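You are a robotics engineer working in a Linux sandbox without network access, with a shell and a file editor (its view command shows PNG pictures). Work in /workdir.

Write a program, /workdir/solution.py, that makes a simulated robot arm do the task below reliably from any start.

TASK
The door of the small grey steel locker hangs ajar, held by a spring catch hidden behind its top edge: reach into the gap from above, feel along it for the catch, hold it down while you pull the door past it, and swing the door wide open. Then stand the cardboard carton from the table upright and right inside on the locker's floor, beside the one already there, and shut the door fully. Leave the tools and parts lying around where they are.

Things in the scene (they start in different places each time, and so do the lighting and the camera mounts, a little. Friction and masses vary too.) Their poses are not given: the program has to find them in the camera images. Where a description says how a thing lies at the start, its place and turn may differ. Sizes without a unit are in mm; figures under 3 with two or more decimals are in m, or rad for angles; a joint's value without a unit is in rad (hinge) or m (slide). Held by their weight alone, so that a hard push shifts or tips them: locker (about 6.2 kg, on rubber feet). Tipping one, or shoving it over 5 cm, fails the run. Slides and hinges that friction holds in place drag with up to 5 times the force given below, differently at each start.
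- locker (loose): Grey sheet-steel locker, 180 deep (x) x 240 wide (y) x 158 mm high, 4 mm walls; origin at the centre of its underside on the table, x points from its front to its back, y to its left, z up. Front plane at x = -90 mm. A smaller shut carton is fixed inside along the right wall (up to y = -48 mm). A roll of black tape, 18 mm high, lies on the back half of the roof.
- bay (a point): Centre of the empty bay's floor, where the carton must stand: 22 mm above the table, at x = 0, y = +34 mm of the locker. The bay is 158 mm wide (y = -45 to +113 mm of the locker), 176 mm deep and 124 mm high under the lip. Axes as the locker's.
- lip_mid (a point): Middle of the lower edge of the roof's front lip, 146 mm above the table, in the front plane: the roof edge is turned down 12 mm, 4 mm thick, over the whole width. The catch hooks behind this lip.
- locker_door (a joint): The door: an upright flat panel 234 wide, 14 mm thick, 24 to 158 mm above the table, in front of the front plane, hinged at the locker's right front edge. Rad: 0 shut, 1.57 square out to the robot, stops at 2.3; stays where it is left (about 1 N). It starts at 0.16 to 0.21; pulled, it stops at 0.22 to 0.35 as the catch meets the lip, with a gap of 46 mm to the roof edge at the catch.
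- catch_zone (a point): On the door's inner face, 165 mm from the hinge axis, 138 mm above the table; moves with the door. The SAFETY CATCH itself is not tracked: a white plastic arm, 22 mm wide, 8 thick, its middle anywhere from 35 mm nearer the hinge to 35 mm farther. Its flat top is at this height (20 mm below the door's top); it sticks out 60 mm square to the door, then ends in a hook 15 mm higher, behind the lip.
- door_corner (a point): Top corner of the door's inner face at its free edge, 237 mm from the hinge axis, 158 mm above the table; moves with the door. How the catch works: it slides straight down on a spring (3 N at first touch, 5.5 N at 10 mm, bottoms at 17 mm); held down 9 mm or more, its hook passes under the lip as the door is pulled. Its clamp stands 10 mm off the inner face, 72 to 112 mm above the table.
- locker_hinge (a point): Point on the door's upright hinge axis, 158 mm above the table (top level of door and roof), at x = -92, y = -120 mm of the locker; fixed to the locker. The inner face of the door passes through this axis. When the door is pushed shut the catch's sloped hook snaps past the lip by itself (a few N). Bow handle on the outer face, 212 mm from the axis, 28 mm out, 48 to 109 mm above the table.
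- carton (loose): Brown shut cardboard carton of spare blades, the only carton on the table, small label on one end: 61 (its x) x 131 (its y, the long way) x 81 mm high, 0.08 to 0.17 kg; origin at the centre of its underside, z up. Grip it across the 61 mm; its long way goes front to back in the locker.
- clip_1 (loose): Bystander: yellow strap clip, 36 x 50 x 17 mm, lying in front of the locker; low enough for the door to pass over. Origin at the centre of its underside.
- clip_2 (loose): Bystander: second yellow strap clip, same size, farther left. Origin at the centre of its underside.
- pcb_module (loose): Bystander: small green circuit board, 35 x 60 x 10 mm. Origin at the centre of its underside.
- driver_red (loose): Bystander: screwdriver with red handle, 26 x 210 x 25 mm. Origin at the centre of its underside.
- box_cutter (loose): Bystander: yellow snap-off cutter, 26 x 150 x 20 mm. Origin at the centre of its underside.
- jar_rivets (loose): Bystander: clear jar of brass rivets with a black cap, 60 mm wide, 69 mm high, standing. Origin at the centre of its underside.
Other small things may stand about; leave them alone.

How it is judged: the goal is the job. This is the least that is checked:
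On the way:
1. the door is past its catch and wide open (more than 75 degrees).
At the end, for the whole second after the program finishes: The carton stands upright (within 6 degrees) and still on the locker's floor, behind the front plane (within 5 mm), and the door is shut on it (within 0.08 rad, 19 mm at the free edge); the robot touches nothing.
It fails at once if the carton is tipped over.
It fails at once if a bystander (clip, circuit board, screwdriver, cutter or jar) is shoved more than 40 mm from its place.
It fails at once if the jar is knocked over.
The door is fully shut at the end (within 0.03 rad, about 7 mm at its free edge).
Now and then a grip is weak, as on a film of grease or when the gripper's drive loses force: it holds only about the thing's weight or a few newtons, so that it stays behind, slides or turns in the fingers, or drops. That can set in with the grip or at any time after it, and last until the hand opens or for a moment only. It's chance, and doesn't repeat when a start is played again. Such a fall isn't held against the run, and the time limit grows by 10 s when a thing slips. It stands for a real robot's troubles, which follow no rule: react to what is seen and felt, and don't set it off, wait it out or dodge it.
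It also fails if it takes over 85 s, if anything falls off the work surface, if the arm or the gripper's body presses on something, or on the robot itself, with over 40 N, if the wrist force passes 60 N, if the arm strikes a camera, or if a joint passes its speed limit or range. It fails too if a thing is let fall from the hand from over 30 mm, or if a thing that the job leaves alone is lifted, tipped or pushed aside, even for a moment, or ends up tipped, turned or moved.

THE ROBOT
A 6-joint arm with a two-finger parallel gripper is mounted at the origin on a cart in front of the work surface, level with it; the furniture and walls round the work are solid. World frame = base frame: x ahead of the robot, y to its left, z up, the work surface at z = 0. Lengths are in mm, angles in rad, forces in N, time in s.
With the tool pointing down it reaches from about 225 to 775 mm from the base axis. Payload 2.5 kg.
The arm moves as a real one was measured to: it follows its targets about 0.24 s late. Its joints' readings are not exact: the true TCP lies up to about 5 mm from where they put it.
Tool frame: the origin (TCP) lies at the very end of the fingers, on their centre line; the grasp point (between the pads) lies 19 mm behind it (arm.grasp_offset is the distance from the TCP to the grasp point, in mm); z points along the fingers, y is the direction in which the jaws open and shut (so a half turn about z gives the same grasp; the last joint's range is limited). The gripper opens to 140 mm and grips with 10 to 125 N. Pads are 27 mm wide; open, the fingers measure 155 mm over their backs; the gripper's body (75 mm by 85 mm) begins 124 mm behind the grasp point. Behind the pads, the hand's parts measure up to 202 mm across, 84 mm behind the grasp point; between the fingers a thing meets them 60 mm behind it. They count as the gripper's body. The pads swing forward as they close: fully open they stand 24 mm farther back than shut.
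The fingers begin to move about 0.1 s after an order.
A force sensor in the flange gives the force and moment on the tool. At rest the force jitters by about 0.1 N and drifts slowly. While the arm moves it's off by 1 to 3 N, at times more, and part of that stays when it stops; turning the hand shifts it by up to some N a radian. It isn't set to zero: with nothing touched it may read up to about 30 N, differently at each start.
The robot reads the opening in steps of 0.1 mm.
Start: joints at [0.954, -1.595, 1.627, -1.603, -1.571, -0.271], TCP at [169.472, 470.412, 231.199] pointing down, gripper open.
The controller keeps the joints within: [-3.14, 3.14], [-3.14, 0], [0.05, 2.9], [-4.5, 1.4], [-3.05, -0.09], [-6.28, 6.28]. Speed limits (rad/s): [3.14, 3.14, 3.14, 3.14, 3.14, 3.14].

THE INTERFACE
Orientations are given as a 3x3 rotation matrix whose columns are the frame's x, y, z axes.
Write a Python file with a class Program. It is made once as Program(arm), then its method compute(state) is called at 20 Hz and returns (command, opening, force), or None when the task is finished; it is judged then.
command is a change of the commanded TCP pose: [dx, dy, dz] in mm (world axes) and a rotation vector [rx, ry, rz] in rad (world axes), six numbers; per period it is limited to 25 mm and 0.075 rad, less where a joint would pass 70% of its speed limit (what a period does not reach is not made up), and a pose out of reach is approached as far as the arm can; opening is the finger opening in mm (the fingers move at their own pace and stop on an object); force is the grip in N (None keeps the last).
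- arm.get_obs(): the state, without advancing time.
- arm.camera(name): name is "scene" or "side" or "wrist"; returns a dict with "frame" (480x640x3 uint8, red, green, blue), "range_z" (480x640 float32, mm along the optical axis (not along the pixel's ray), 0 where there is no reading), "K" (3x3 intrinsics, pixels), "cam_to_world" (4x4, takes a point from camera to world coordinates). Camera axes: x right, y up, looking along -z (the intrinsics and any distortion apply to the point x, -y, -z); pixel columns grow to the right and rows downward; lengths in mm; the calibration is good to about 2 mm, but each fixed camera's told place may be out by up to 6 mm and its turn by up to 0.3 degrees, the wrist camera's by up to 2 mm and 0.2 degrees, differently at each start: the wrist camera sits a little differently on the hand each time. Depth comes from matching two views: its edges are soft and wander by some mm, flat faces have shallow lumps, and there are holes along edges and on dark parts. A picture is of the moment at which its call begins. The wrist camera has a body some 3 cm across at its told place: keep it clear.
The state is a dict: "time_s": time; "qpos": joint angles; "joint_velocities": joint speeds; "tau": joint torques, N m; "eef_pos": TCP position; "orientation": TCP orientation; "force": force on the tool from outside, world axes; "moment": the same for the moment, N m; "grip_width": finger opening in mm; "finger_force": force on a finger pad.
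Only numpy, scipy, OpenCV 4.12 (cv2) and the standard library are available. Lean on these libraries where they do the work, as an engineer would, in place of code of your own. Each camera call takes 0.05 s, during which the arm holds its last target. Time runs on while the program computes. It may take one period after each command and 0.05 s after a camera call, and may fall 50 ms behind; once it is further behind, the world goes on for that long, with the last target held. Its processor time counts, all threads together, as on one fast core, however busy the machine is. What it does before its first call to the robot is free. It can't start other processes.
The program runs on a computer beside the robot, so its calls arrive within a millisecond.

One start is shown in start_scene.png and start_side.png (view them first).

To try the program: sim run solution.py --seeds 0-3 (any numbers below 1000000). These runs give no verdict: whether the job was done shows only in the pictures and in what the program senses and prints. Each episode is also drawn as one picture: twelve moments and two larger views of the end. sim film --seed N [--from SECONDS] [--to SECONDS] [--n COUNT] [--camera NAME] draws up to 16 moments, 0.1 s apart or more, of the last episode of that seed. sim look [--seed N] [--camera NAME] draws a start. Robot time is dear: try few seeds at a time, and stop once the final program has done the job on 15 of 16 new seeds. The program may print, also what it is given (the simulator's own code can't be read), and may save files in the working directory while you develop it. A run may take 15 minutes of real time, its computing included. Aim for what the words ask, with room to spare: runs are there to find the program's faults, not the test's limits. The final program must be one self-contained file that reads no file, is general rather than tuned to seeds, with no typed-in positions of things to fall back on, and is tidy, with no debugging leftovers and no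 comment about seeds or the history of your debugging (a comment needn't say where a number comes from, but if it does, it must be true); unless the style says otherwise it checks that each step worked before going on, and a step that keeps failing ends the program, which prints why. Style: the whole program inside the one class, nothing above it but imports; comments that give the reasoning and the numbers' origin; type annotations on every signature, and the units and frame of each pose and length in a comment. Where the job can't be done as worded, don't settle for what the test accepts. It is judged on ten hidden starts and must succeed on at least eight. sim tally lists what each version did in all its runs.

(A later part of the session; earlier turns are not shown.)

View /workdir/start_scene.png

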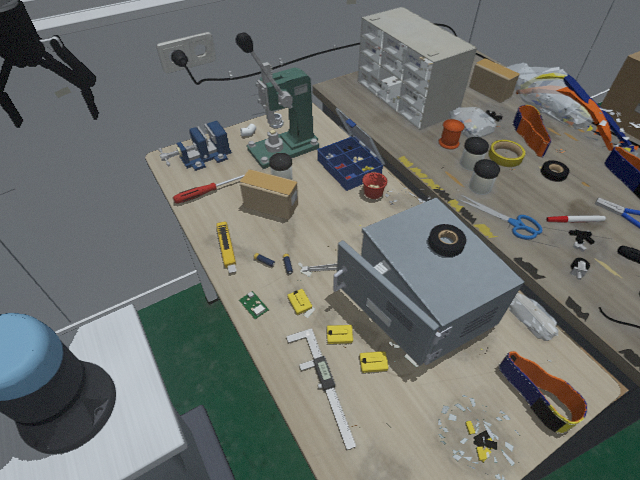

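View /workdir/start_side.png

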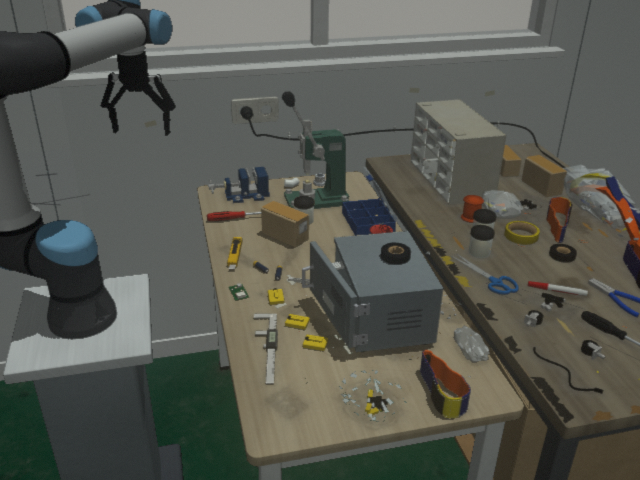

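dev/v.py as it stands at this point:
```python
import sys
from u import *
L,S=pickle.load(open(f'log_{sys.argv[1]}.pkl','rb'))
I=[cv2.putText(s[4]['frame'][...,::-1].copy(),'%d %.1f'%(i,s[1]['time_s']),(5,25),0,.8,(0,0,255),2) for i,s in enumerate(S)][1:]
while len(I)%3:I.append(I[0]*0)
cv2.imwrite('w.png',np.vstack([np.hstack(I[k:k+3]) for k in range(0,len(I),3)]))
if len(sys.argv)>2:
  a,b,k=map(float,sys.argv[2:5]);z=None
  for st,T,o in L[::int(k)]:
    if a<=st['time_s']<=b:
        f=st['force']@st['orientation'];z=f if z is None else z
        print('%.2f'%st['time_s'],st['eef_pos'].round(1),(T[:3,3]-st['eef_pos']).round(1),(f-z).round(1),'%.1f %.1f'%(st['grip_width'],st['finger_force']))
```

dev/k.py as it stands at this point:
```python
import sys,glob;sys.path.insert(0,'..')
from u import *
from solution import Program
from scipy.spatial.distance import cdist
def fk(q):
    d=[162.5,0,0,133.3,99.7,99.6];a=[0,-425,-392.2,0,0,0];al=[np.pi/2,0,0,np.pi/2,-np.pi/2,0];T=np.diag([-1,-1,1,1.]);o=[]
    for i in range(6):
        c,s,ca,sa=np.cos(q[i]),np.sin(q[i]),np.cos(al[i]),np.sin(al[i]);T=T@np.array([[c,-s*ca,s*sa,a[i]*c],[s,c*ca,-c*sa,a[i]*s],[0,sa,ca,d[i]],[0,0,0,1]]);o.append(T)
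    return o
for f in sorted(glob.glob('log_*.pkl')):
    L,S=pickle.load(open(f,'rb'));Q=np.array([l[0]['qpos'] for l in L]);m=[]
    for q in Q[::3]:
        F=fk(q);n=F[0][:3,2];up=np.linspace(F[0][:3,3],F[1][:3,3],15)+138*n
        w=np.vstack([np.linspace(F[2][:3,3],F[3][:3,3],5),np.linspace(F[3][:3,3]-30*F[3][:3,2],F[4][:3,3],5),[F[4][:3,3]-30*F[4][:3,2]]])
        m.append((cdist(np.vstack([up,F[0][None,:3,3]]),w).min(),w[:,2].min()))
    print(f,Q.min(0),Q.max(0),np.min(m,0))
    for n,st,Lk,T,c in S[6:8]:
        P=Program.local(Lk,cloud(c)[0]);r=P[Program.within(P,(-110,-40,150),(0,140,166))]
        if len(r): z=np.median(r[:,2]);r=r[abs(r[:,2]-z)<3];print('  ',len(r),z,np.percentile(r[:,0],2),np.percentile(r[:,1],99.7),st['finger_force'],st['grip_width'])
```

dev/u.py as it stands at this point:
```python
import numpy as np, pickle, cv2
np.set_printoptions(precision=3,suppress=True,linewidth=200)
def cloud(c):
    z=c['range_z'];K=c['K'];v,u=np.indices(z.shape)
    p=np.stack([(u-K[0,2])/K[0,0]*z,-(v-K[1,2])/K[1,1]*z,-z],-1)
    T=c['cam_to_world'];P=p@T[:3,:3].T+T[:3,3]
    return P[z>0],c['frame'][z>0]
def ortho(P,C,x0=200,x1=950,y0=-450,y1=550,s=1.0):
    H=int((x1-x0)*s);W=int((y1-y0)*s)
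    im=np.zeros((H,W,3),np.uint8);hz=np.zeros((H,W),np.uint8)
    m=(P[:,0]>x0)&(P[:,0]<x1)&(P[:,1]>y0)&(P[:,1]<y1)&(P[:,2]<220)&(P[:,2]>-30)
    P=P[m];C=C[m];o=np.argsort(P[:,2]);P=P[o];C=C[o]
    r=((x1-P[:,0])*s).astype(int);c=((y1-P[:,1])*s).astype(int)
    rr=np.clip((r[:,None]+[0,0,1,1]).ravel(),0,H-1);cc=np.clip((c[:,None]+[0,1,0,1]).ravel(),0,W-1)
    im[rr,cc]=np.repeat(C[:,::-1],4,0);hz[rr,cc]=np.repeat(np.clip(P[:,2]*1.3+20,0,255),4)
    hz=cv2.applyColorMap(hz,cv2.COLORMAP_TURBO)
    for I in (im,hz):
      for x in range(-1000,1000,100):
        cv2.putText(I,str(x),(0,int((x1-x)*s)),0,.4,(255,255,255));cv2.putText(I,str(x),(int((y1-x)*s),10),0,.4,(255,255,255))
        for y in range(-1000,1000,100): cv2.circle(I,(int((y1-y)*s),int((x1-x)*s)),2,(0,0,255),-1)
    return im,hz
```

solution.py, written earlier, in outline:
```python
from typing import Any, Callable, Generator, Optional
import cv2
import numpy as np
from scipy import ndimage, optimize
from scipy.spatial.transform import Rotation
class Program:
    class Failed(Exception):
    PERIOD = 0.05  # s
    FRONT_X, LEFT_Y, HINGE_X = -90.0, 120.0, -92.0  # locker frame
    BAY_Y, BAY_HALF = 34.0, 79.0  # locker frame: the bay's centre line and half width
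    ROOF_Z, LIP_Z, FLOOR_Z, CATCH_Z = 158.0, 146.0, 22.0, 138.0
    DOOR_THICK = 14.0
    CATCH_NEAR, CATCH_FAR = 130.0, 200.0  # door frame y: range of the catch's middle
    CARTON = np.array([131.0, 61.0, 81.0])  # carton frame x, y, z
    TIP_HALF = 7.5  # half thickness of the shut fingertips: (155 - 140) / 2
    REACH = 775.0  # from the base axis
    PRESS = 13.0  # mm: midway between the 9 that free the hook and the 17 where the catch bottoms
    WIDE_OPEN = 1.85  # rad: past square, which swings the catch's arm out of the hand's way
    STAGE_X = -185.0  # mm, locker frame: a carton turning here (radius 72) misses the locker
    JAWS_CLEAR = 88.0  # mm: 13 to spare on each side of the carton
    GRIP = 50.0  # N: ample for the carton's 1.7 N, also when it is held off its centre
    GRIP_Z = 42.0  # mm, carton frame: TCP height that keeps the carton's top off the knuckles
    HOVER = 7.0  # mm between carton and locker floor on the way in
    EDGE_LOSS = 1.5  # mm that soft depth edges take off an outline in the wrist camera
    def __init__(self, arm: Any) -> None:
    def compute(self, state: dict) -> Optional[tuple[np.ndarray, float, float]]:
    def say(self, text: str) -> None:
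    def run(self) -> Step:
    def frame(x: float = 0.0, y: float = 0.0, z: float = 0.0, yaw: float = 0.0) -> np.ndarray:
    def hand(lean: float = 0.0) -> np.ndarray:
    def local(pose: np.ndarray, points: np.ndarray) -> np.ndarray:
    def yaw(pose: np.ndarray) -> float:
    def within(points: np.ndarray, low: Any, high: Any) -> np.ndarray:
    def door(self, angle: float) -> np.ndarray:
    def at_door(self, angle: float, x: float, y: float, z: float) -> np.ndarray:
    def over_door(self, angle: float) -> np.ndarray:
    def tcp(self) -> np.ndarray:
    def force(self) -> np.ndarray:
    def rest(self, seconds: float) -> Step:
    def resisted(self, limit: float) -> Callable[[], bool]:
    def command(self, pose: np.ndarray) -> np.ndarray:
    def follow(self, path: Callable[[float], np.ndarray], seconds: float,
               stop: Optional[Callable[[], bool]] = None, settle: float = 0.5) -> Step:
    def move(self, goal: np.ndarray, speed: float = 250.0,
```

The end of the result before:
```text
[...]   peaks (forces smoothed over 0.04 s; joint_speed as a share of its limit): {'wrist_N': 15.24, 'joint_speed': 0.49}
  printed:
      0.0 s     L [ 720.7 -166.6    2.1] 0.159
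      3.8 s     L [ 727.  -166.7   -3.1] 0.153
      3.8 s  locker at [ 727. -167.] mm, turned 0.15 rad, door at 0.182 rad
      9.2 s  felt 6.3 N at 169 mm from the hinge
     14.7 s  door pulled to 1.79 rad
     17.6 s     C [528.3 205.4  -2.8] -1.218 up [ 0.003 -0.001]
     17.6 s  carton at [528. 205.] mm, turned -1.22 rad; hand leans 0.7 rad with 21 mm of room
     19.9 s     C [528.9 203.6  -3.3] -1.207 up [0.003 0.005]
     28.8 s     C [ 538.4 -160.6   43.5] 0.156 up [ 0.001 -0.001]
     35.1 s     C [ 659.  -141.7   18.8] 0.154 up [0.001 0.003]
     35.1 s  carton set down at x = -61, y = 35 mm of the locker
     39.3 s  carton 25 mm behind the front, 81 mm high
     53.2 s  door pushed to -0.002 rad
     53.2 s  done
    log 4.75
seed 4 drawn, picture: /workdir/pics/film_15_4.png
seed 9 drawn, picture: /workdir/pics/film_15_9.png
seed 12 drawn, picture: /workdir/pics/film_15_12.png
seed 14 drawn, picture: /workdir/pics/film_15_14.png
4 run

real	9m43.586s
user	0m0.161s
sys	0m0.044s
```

```bash
cd /workdir; sim film --seed 12 --from 21.2 --to 22.7 --n 12 --camera wrist; sim film --seed 12 --from 21.2 --to 22.7 --n 12 --camera side; cd dev; python3 v.py 9.11; cp w.png o.png; python3 v.py 3.64 20 35 3; python3 k.py | grep log; ls -t ../pics | head -3
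```

View /workdir/dev/o.png

```text
picture: /workdir/pics/part_0_12.png
picture: /workdir/pics/part_1_12.png
20.00 [575.8 231.1 188.2] [ 0.1  0.  -1.5] [0. 0. 0.] 88.0 0.0
20.20 [576.  231.2 187.7] [ -0.4  -0.3 -21.9] [ 0.4 -0.3 -0.4] 88.0 0.0
20.35 [576.1 231.2 179. ] [ -0.9  -0.7 -47.4] [ 1.  -0.6 -0.8] 88.0 0.0
20.50 [576.1 231.1 156.3] [ -1.3  -1.  -51.9] [ 1.9 -0.8 -0.3] 88.0 0.0
20.65 [575.7 230.7 128. ] [ -1.   -0.7 -29.6] [ 0.9 -2.2  0. ] 88.0 0.0
20.80 [575.1 230.3 108.9] [ -0.4  -0.3 -12.3] [ 0.  -0.8  0.2] 88.0 0.0
20.95 [574.9 230.2 101.1] [ -0.2  -0.1 -13.4] [ 1.3 -0.4  0.1] 88.0 0.0
21.10 [574.9 230.2  94.5] [ -0.1  -0.1 -20.9] [ 0.5 -0.5 -0.3] 88.0 0.0
21.25 [574.9 230.2  84.2] [ -0.2  -0.1 -26.1] [ 0.2 -0.7 -0.1] 88.0 0.0
21.40 [574.9 230.2  70.7] [ -0.2  -0.1 -25.3] [ 0.6 -0.3 -1.1] 88.0 0.0
21.55 [574.9 230.2  56.8] [ -0.1  -0.1 -18. ] [-0.7 -0.1  0. ] 88.0 0.0
21.70 [574.8 230.1  46.3] [-0.1 -0.1 -7.9] [ 0.5 -0.4 -0.2] 88.0 0.0
21.85 [574.7 230.1  40.9] [-0.  -0.  -2.5] [-0.1 -0.9 -0.6] 88.0 0.0
22.00 [574.7 230.1  39.2] [-0.  -0.  -0.8] [ 0.3 -0.8 -0.4] 88.0 0.0
22.15 [574.7 230.1  38.6] [-0.  -0.  -0.2] [ 0.2 -0.9 -0.4] 88.0 0.0
22.30 [574.8 230.1  38.5] [-0.  -0.  -0.1] [ 0.2 -0.9 -0.3] 74.0 0.0
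22.45 [574.8 230.1  38.4] [-0. -0. -0.] [ 0.3 -1.1 -0.5] 68.0 0.0
22.60 [574.8 230.1  38.4] [-0. -0. -0.] [ 0.3 -0.9 -0.3] 62.0 0.0
22.75 [574.9 230.1  38.6] [-0.1 -0.1 -0.2] [ 1.5 -0.7 -2.2] 60.0 49.9
22.90 [574.8 230.1  38.6] [-0.1 -0.1 -0.2] [ 1.2 -0.6 -2.2] 60.0 49.9
23.15 [574.8 230.1  38.6] [-0.1 -0.1  1.5] [ 1.3 -0.4 -2.3] 60.0 49.9
23.30 [574.6 230.1  38.9] [ 0.  -0.1  9.6] [-0.4 -1.   1.3] 60.0 50.2
23.50 [574.6 230.   43.7] [ 0.  -0.1 17.7] [-0.7 -1.2  1.5] 60.0 50.2
23.70 [574.6 230.   55.5] [-0.1 -0.2 19.5] [-0.9 -0.7  1.6] 60.0 50.2
23.85 [574.5 229.9  65.4] [-0.1 -0.2 19.8] [-0.9 -0.1  2.2] 60.0 50.2
24.05 [574.5 229.8  79.1] [-0.1 -0.2  9.9] [-0.3 -0.7  1. ] 60.0 50.2
24.20 [574.5 229.8  85.1] [-0.  -0.1  3.9] [-1.1 -0.8  1.5] 60.0 50.2
24.40 [574.4 229.8  88.1] [ 0.  -0.1  0.9] [-0.5 -0.9  1.5] 60.0 50.2
24.55 [574.4 229.7  88.6] [ 0.1 -0.1  0.4] [-0.7 -1.   1.6] 60.0 50.2
24.75 [574.3 229.7  88.8] [-5.1 -0.7  0.2] [-0.3 -1.1  1.2] 60.0 50.2
24.95 [570.6 229.2  88.8] [-24.6  -3.1   0.2] [-1.1 -0.4  0.8] 60.0 50.2
25.10 [559.8 227.9  88.8] [-43.1  -5.5   0.2] [-0.5 -1.5  0.4] 60.0 50.2
25.30 [530.7 224.5  89. ] [-31.9  -4.4   0. ] [-0.7 -0.1  0.6] 60.0 50.2
25.45 [512.7 222.2  89. ] [-15.1  -2.2  -0. ] [ 0.7 -0.5  0.5] 60.0 50.2
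25.65 [501.  220.6  88.9] [-3.1 -3.3  0. ] [-0.2 -1.   0.6] 60.0 50.2
25.80 [498.7 219.1  88.9] [  0.2 -10.1   0. ] [-0.6 -0.3  1.2] 60.0 50.2
26.00 [498.5 213.7  88.7] [  2.  -18.1   0. ] [-1.1 -1.  -0.2] 60.0 50.2
26.20 [500.  201.5  88.5] [  2.8 -24.1   0.1] [-1.6 -1.2  0. ] 60.0 50.2
26.35 [501.6 189.7  88.3] [  4.  -34.7   0. ] [-1.2 -2.1 -0. ] 60.0 50.2
26.55 [504.7 165.9  87.6] [  4.1 -37.    0.4] [-0.2 -0.5  0.4] 60.0 50.2
26.70 [507.1 147.1  87.3] [  5.3 -47.1   0.4] [-2.5 -1.4  0.9] 60.0 50.2
26.90 [510.8 116.1  86.5] [  5.4 -47.    0.9] [-1.6 -2.9 -0.9] 60.0 50.2
27.05 [513.9  92.   85.9] [  6.3 -54.9   1.2] [-1.6 -2.8 -0.1] 60.0 50.2
27.25 [518.   57.4  85.2] [  6.2 -52.5   1.5] [-4.1 -3.5 -1.6] 60.0 50.2
27.45 [522.4  20.8  84.3] [  5.6 -47.2   2. ] [-3.2 -2.7  0.6] 60.0 50.2
27.60 [525.5  -4.   84.3] [  6.2 -52.1   1.8] [-2.7 -4.4 -0.7] 60.0 50.2
27.80 [530.1 -40.1  83.7] [  5.  -43.2   2.1] [-4.1 -3.6 -1.1] 60.0 50.2
27.95 [532.9 -62.8  83.9] [  5.2 -44.2   1.6] [-5.3 -4.7 -2.4] 60.0 50.3
28.15 [536.5 -92.2  84. ] [  3.9 -34.5   1.3] [-4.1 -5.5 -1.5] 60.0 50.3
28.30 [ 538.7 -110.3   84.2] [  3.6 -31.4   0.9] [-4.2 -6.7 -1. ] 60.0 50.3
28.50 [ 541.1 -130.8   84.5] [  2.4 -20.8   0.6] [-4.3 -6.7 -2. ] 60.0 50.3
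28.70 [ 542.9 -145.5   84.7] [  1.3 -10.7   0.3] [-4.1 -5.9 -2.2] 60.0 50.3
28.85 [ 543.6 -151.9   84.7] [ 0.6 -4.6  0.3] [-4.9 -6.8 -2. ] 60.0 50.3
29.05 [ 544.  -155.5   84.8] [ 0.2 -1.1  0.2] [-4.6 -7.3 -1.5] 60.0 50.3
29.20 [ 544.  -156.2   84.8] [ 0.1 -0.4  0.2] [-4.3 -7.5 -1.4] 60.0 50.3
29.40 [ 544.1 -156.4   84.8] [ 0.5 -0.  -0.3] [-4.1 -7.4 -1.5] 60.0 50.3
29.60 [ 544.3 -156.4   84.7] [ 5.5  1.2 -6.6] [-3.7 -6.5 -2.3] 60.0 50.3
29.75 [ 546.5 -155.9   82. ] [  9.5   2.4 -11.9] [-4.2 -7.6 -4.1] 60.0 50.3
29.90 [ 551.3 -154.8   76. ] [ 6.4  1.7 -7.9] [-3.8 -7.  -3. ] 60.0 50.3
30.05 [ 555.1 -153.7   70.9] [ 2.5  0.5 -2.8] [-3.8 -8.1 -1.6] 60.0 50.3
30.20 [ 556.8 -153.2   68.9] [ 3.2  0.4 -0.8] [-3.7 -7.4 -2.9] 60.0 50.3
30.35 [ 558.2 -153.    68.2] [ 8.6  1.  -0.1] [-4.  -7.4 -2.1] 60.0 50.3
30.50 [ 562.1 -152.5   68. ] [15.5  1.9  0.1] [-4.3 -7.1 -2.8] 60.0 50.3
30.65 [ 569.5 -151.7   68. ] [21.8  2.8  0.1] [-4.3 -7.9 -2.5] 60.0 50.3
30.80 [ 580.4 -150.4   68. ] [26.4  3.4  0.1] [-3.5 -6.7 -2.4] 60.0 50.3
30.95 [ 594.  -148.7   68.1] [28.9  3.8  0.1] [-3.9 -7.1 -2. ] 60.0 50.3
31.10 [ 609.  -146.9   68.1] [28.9  3.9  0.1] [-3.3 -6.6 -2.5] 60.0 50.3
31.25 [ 624.4 -145.    68.1] [26.3  3.6  0.1] [-4.5 -7.7 -2.3] 60.0 50.3
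31.40 [ 638.8 -143.1   68. ] [21.5  2.9  0.1] [-5.1 -7.1 -4. ] 60.0 50.3
31.55 [ 650.8 -141.5   68. ] [14.9  2.   0.2] [-4.9 -6.7 -2.5] 60.0 50.3
31.70 [ 659.5 -140.3   67.9] [7.3 1.  0.2] [-4.7 -7.7 -2.1] 60.0 50.3
31.85 [ 664.1 -139.7   67.9] [2.6 0.3 0.2] [-5.  -6.8 -2.1] 60.0 50.3
32.00 [ 665.9 -139.4   67.9] [0.8 0.  0.2] [-4.7 -6.9 -1.7] 60.0 50.3
32.15 [ 666.4 -139.3   67.9] [ 0.3 -0.1  0.2] [-4.5 -7.4 -1.5] 60.0 50.3
32.30 [ 666.6 -139.3   67.9] [ 0.1 -0.1 -0.3] [-4.9 -7.3 -1.3] 60.0 50.3
32.45 [ 666.7 -139.3   67.7] [ 0.1 -0.1 -1.7] [-4.7 -7.3 -1.9] 60.0 50.3
32.60 [ 666.7 -139.3   66.9] [ 0.1 -0.  -3. ] [-4.8 -7.4 -2.1] 60.0 50.3
32.75 [ 666.7 -139.3   65.3] [ 0.1 -0.1 -3.7] [-4.3 -7.  -2.2] 60.0 50.3
32.90 [ 666.7 -139.3   63.3] [ 0.1 -0.1 -3.7] [-3.5 -6.3 -2.1] 60.0 50.3
33.05 [ 666.7 -139.3   61.2] [ 0.1 -0.1 -2.8] [-3.8 -6.6 -2.2] 60.0 50.3
33.20 [ 667.1 -139.4   60.4] [-0.4  0.1 -0.8] [  0.4  -7.2 -11.3] 60.0 51.0
33.35 [ 667.3 -139.5   60.4] [-0.6  0.2  0.4] [-0.  -7.1 -9.9] 60.0 51.0
33.50 [ 667.  -139.4   60.6] [-0.3  0.   0.3] [-2.1 -5.9 -3.1] 60.0 50.3
33.65 [ 666.8 -139.4   60.7] [-0.1  0.   0.2] [-3.3 -6.1 -2.4] 60.0 50.3
33.80 [ 666.8 -139.4   60.8] [-0.  -0.   0.1] [-3.1 -6.3 -3.2] 66.1 0.0
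33.95 [ 666.8 -139.4   60.9] [-0. -0. -0.] [-3.2 -6.1 -3.1] 75.5 0.0
34.10 [ 666.8 -139.4   60.9] [-0. -0. -0.] [-3.4 -6.2 -3.3] 84.7 0.0
34.25 [ 666.8 -139.4   60.9] [-0.9 -0.1 -0. ] [-3.4 -6.2 -3.4] 88.0 0.0
34.40 [ 666.4 -139.4   60.9] [-12.5  -1.6   0.1] [-2.9 -6.4 -3.3] 88.0 0.0
34.55 [ 661.4 -140.    60.9] [-30.4  -3.8   0.1] [-2.7 -6.9 -1.3] 88.0 0.0
34.70 [ 647. -142.   61.] [-43.   -5.2   0.1] [-2.1 -7.2 -2.4] 88.0 0.0
34.85 [ 625.  -145.1   61.3] [-44.  -5.  -0.] [-3.  -6.4 -1.9] 88.0 0.0
35.00 [ 601.1 -148.3   61.5] [-32.1  -3.3  -0.2] [-3.3 -6.9 -2.9] 88.0 0.0
log_0.31.pkl [-0.913 -1.916  1.163 -3.272 -1.574 -1.715] [ 0.954 -1.284  2.565 -1.446 -0.872  1.411] [186.773 224.08 ]
log_0.86.pkl [-0.754 -2.006  1.276 -3.167 -1.579 -1.146] [ 0.954 -1.355  2.605 -1.468 -0.963  1.237] [172.846 232.911]
log_3.50.pkl [-0.885 -1.911  1.2   -3.144 -1.575 -1.143] [ 0.954 -1.3    2.541 -1.45  -0.935  1.239] [192.769 233.161]
log_3.64.pkl [-0.884 -1.782  1.12  -3.133 -2.274 -1.228] [ 0.954 -1.095  2.545 -1.428 -0.994  1.548] [195.682 239.261]
log_4.06.pkl [-0.864 -1.746  1.111 -3.086 -1.573 -1.257] [ 0.954 -1.256  2.536 -1.425 -0.893  1.477] [197.817 269.798]
log_4.75.pkl [-0.917 -1.79   1.15  -3.122 -2.269 -1.278] [ 0.954 -1.128  2.556 -1.435 -0.971  1.808] [191.491 241.69 ]
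log_9.11.pkl [-0.743 -1.927  1.164 -3.336 -2.183 -0.807] [ 0.954 -1.116  2.562 -1.44  -1.4    1.62 ] [192.426 220.845]
part_1_12.png
part_0_12.png
film_15_14.png
```

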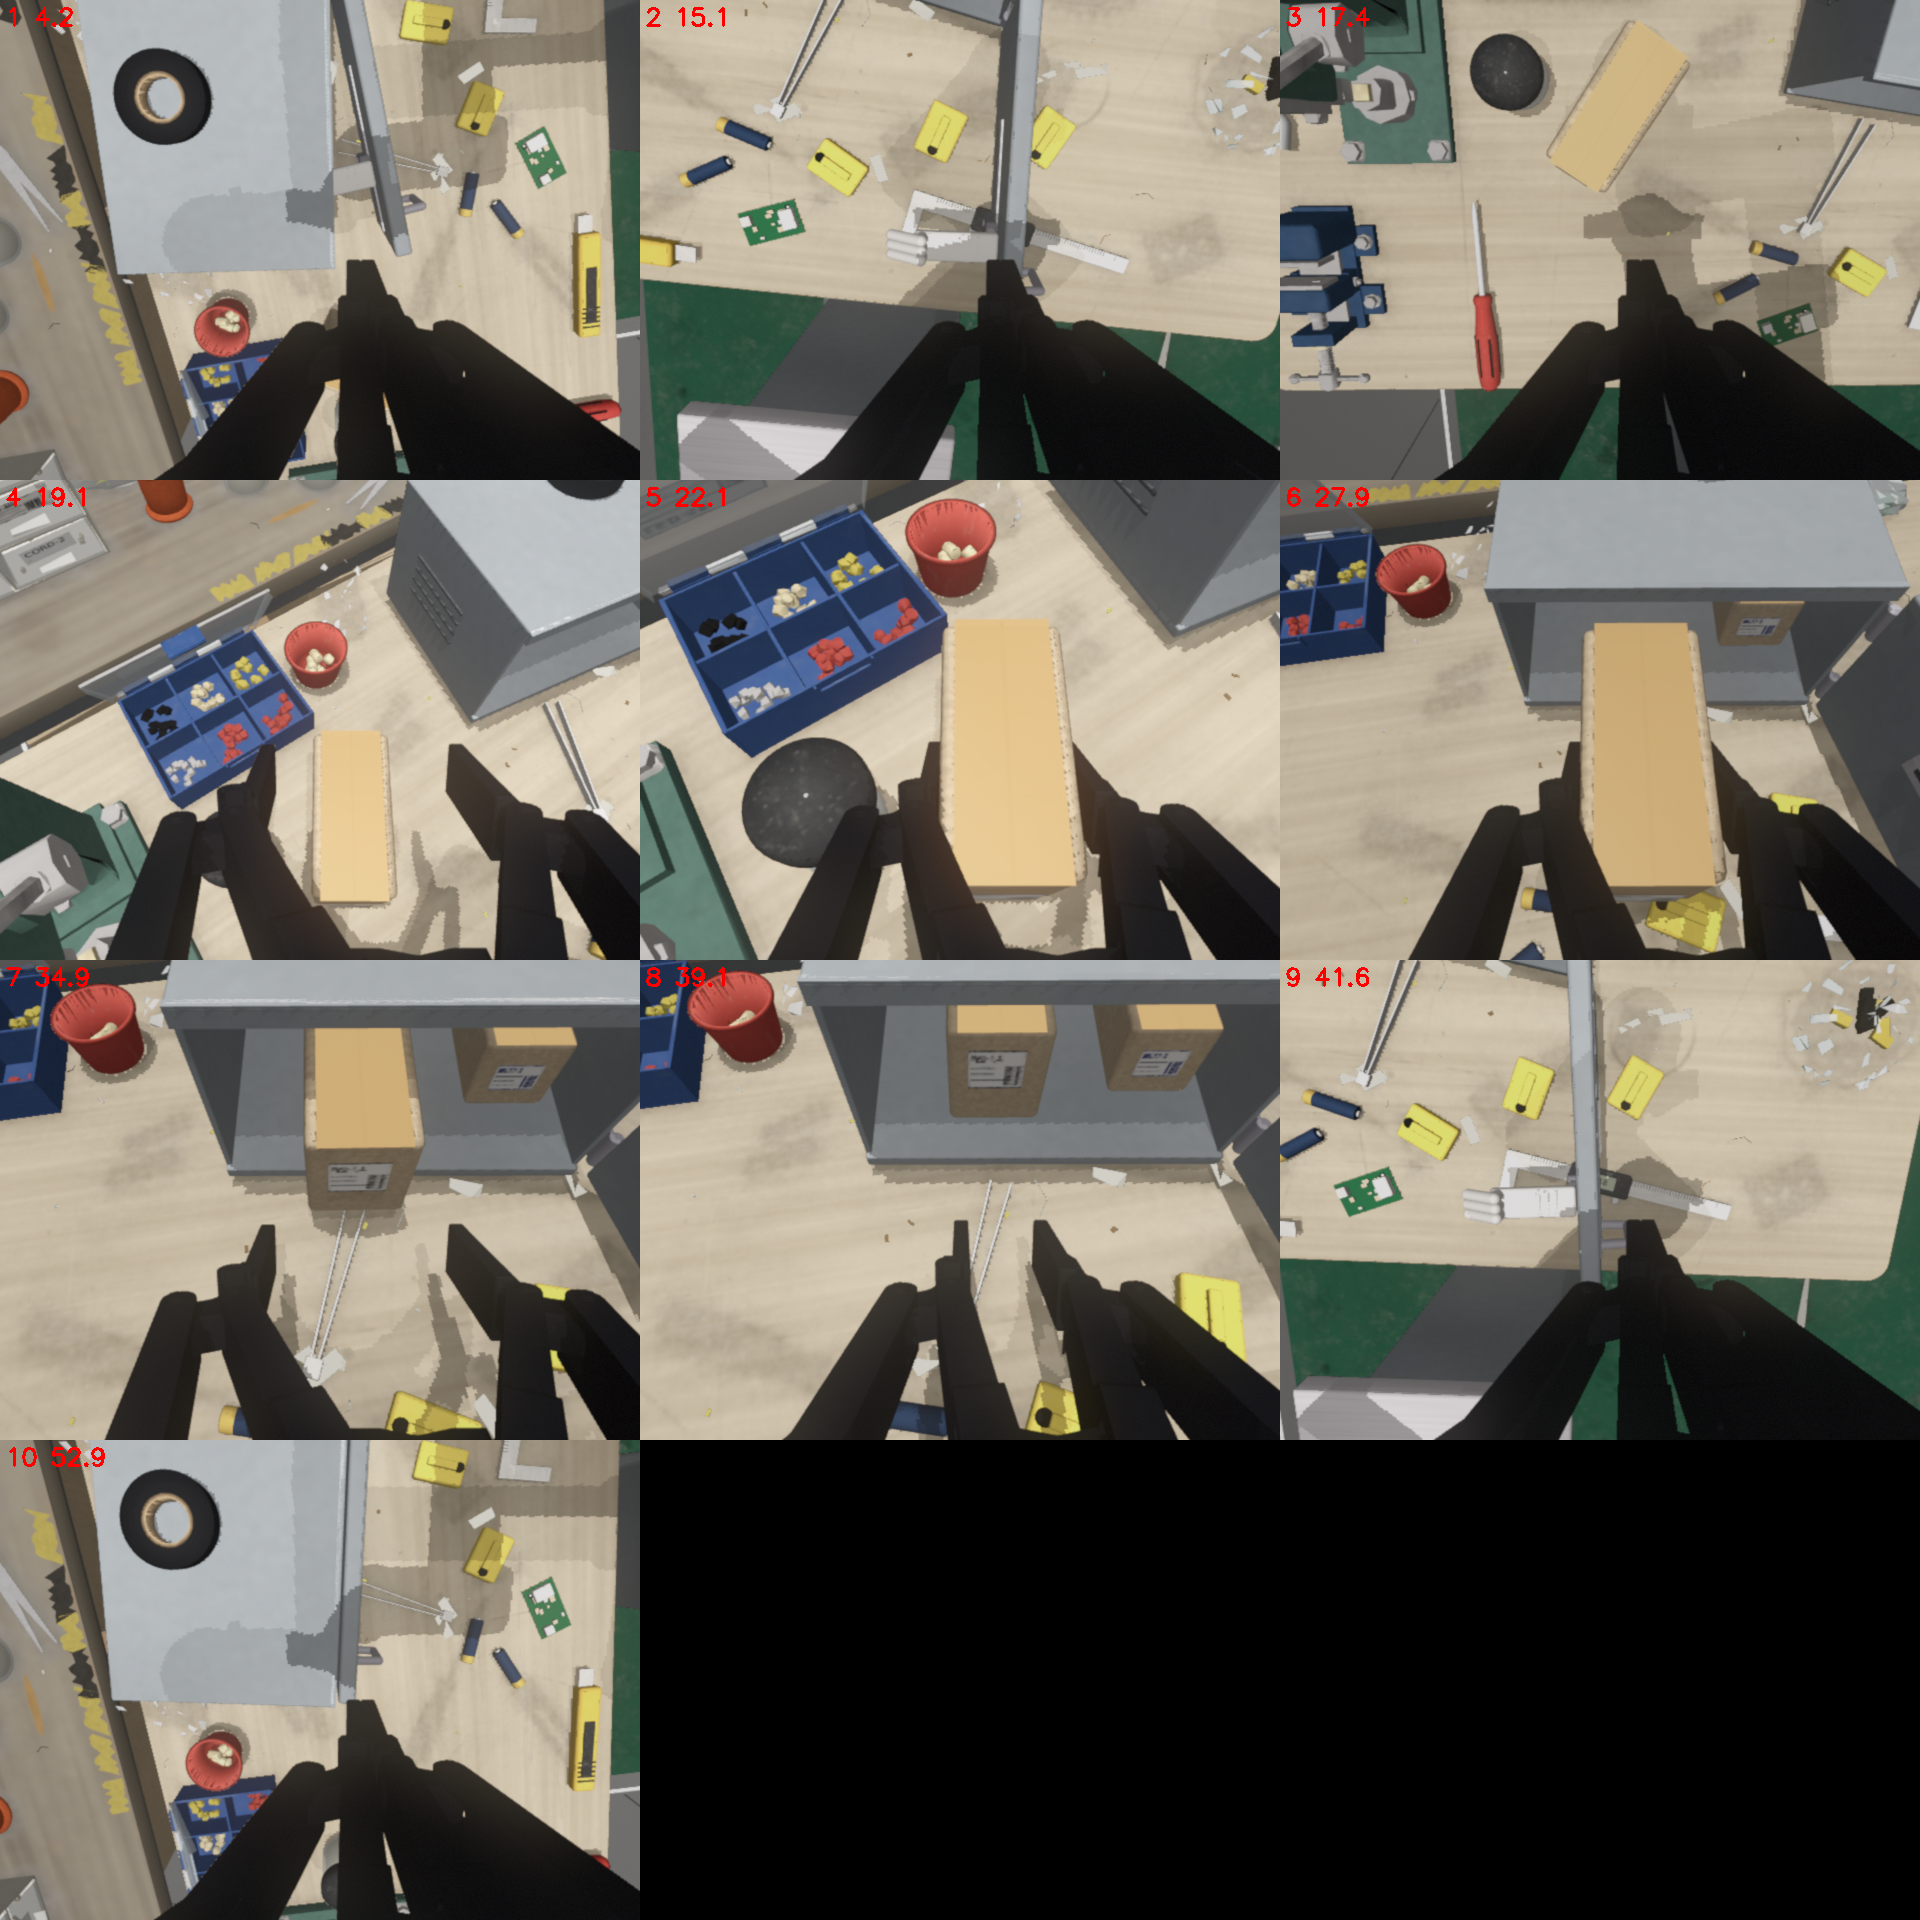

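View /workdir/pics/part_0_12.png

View /workdir/pics/part_1_12.png

```bash
cd /workdir/dev; cat > g.py <<'E'
import sys,glob;sys.path.insert(0,'..')
from u import *
from solution import Program
class A:
    def get_obs(s):return s.o
    def camera(s,n):return s.c
for f in sorted(glob.glob('log_*.pkl')):
    L,S=pickle.load(open(f,'rb'));a=A();a.o=S[0][1];a.c=S[0][4];p=Program(a);near=p.survey()
    _,p.state,p.locker,p.target,a.c=S[3];p.door_angle=1.79
    g=p.look_for_carton(near)
    try:
        while 1: next(g)
    except StopIteration as e: c,ob=e.value
    print(f,[[round(p.clearance(e@p.grasp(l),ob[::3])) for l in (.7,.55,.4,.2)] for e in (c,c@p.frame(yaw=np.pi))], [round(p.clearance(c@p.grasp(l),p.tall)) for l in (.7,.55,.4,.2)])
    c,l=p.plan_grasp(c,ob);print([r[:3,3].round() for r in p.carry_route(c,ob)])
    t=p.tall[p.within(p.tall,(370,250,0),(800,600,900))];print(t.min(0),t.max(0))
E
python3 g.py
```

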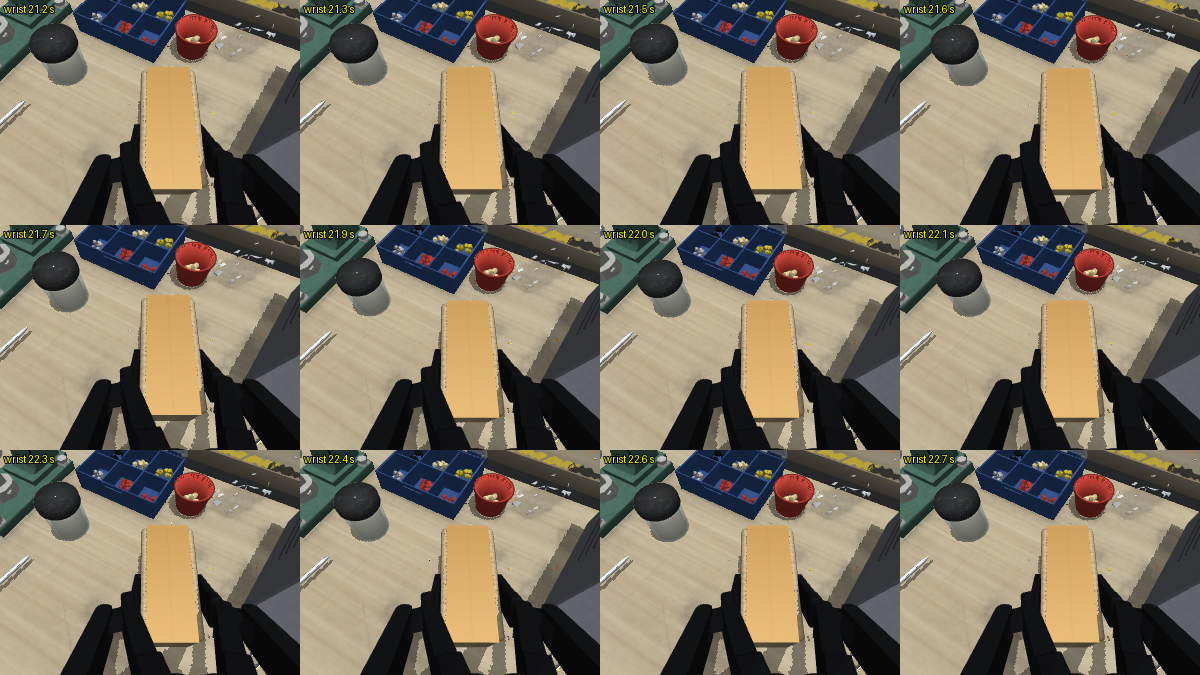

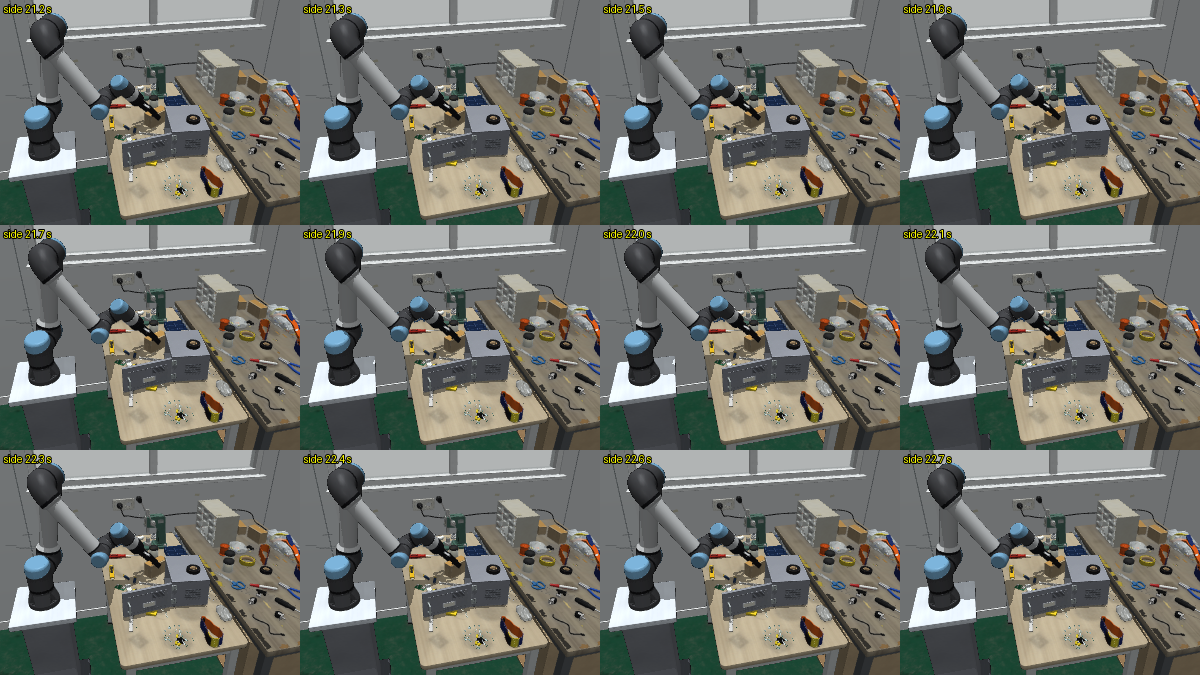

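```text
log_0.31.pkl [[44, 47, 51, 44], [0, 0, 0, 23]] [215, 223, 201, 172]
 17.5 s  carton at [517. 199.] mm, turned 1.34 rad; hand leans 0.7 rad with 44 mm of room
[array([517., 199.,  47.]), array([517., 199.,  47.]), array([ 524., -101.,   43.])]
[544.999 391.766 188.07 ] [736.449 471.557 369.922]
log_0.86.pkl [[8, 8, 8, 8], [27, 34, 35, 34]] [176, 166, 149, 127]
 17.8 s  carton at [589. 195.] mm, turned 0.72 rad; hand leans 0.7 rad with 8 mm of room
[array([589., 195.,  47.]), array([471., 172.,  47.]), array([508., -24.,  44.])]
[557.478 389.169 188.171] [734.425 470.258 368.783]
log_3.50.pkl [[50, 50, 50, 50], [85, 90, 91, 91]] [225, 226, 211, 191]
 18.0 s  carton at [599. 130.] mm, turned 0.72 rad; hand leans 0.7 rad with 50 mm of room
[array([599., 130.,  47.]), array([511., 127.,  47.]), array([ 521., -115.,   44.])]
[551.783 388.342 188.202] [730.666 469.884 368.927]
log_3.64.pkl [[6, 6, 6, 6], [28, 34, 41, 49]] [5, 5, 5, 5]
 18.0 s  carton at [577. 230.] mm, turned -0.97 rad; hand leans 0.7 rad with 6 mm of room
[array([577., 230.,  47.]), array([498., 220.,  47.]), array([ 546., -156.,   43.])]
[546.642 391.82  188.038] [733.078 471.228 370.447]
log_4.06.pkl [[87, 100, 111, 109], [0, 0, 0, 5]] [161, 159, 137, 109]
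 16.9 s  carton at [586. 233.] mm, turned 1.11 rad; hand leans 0.7 rad with 87 mm of room
[array([586., 233.,  47.]), array([586., 233.,  47.]), array([535., -92.,  45.])]
[552.664 388.555 188.086] [733.205 471.376 374.408]
log_4.75.pkl [[21, 21, 21, 21], [68, 63, 54, 44]] [21, 20, 20, 21]
 17.6 s  carton at [528. 205.] mm, turned -1.22 rad; hand leans 0.7 rad with 21 mm of room
[array([528., 205.,  47.]), array([484., 199.,  47.]), array([ 539., -161.,   44.])]
[547.365 392.813 188.187] [728.899 471.432 368.792]
log_9.11.pkl [[5, 5, 5, 7], [15, 21, 28, 37]] [23, 23, 23, 23]
 17.4 s  carton at [617. 245.] mm, turned -0.58 rad; hand leans 0.7 rad with 5 mm of room
[array([617., 245.,  89.]), array([564., 253.,  89.]), array([526.,  12.,  84.])]
[549.632 391.27  188.339] [732.46  468.965 370.917]
```

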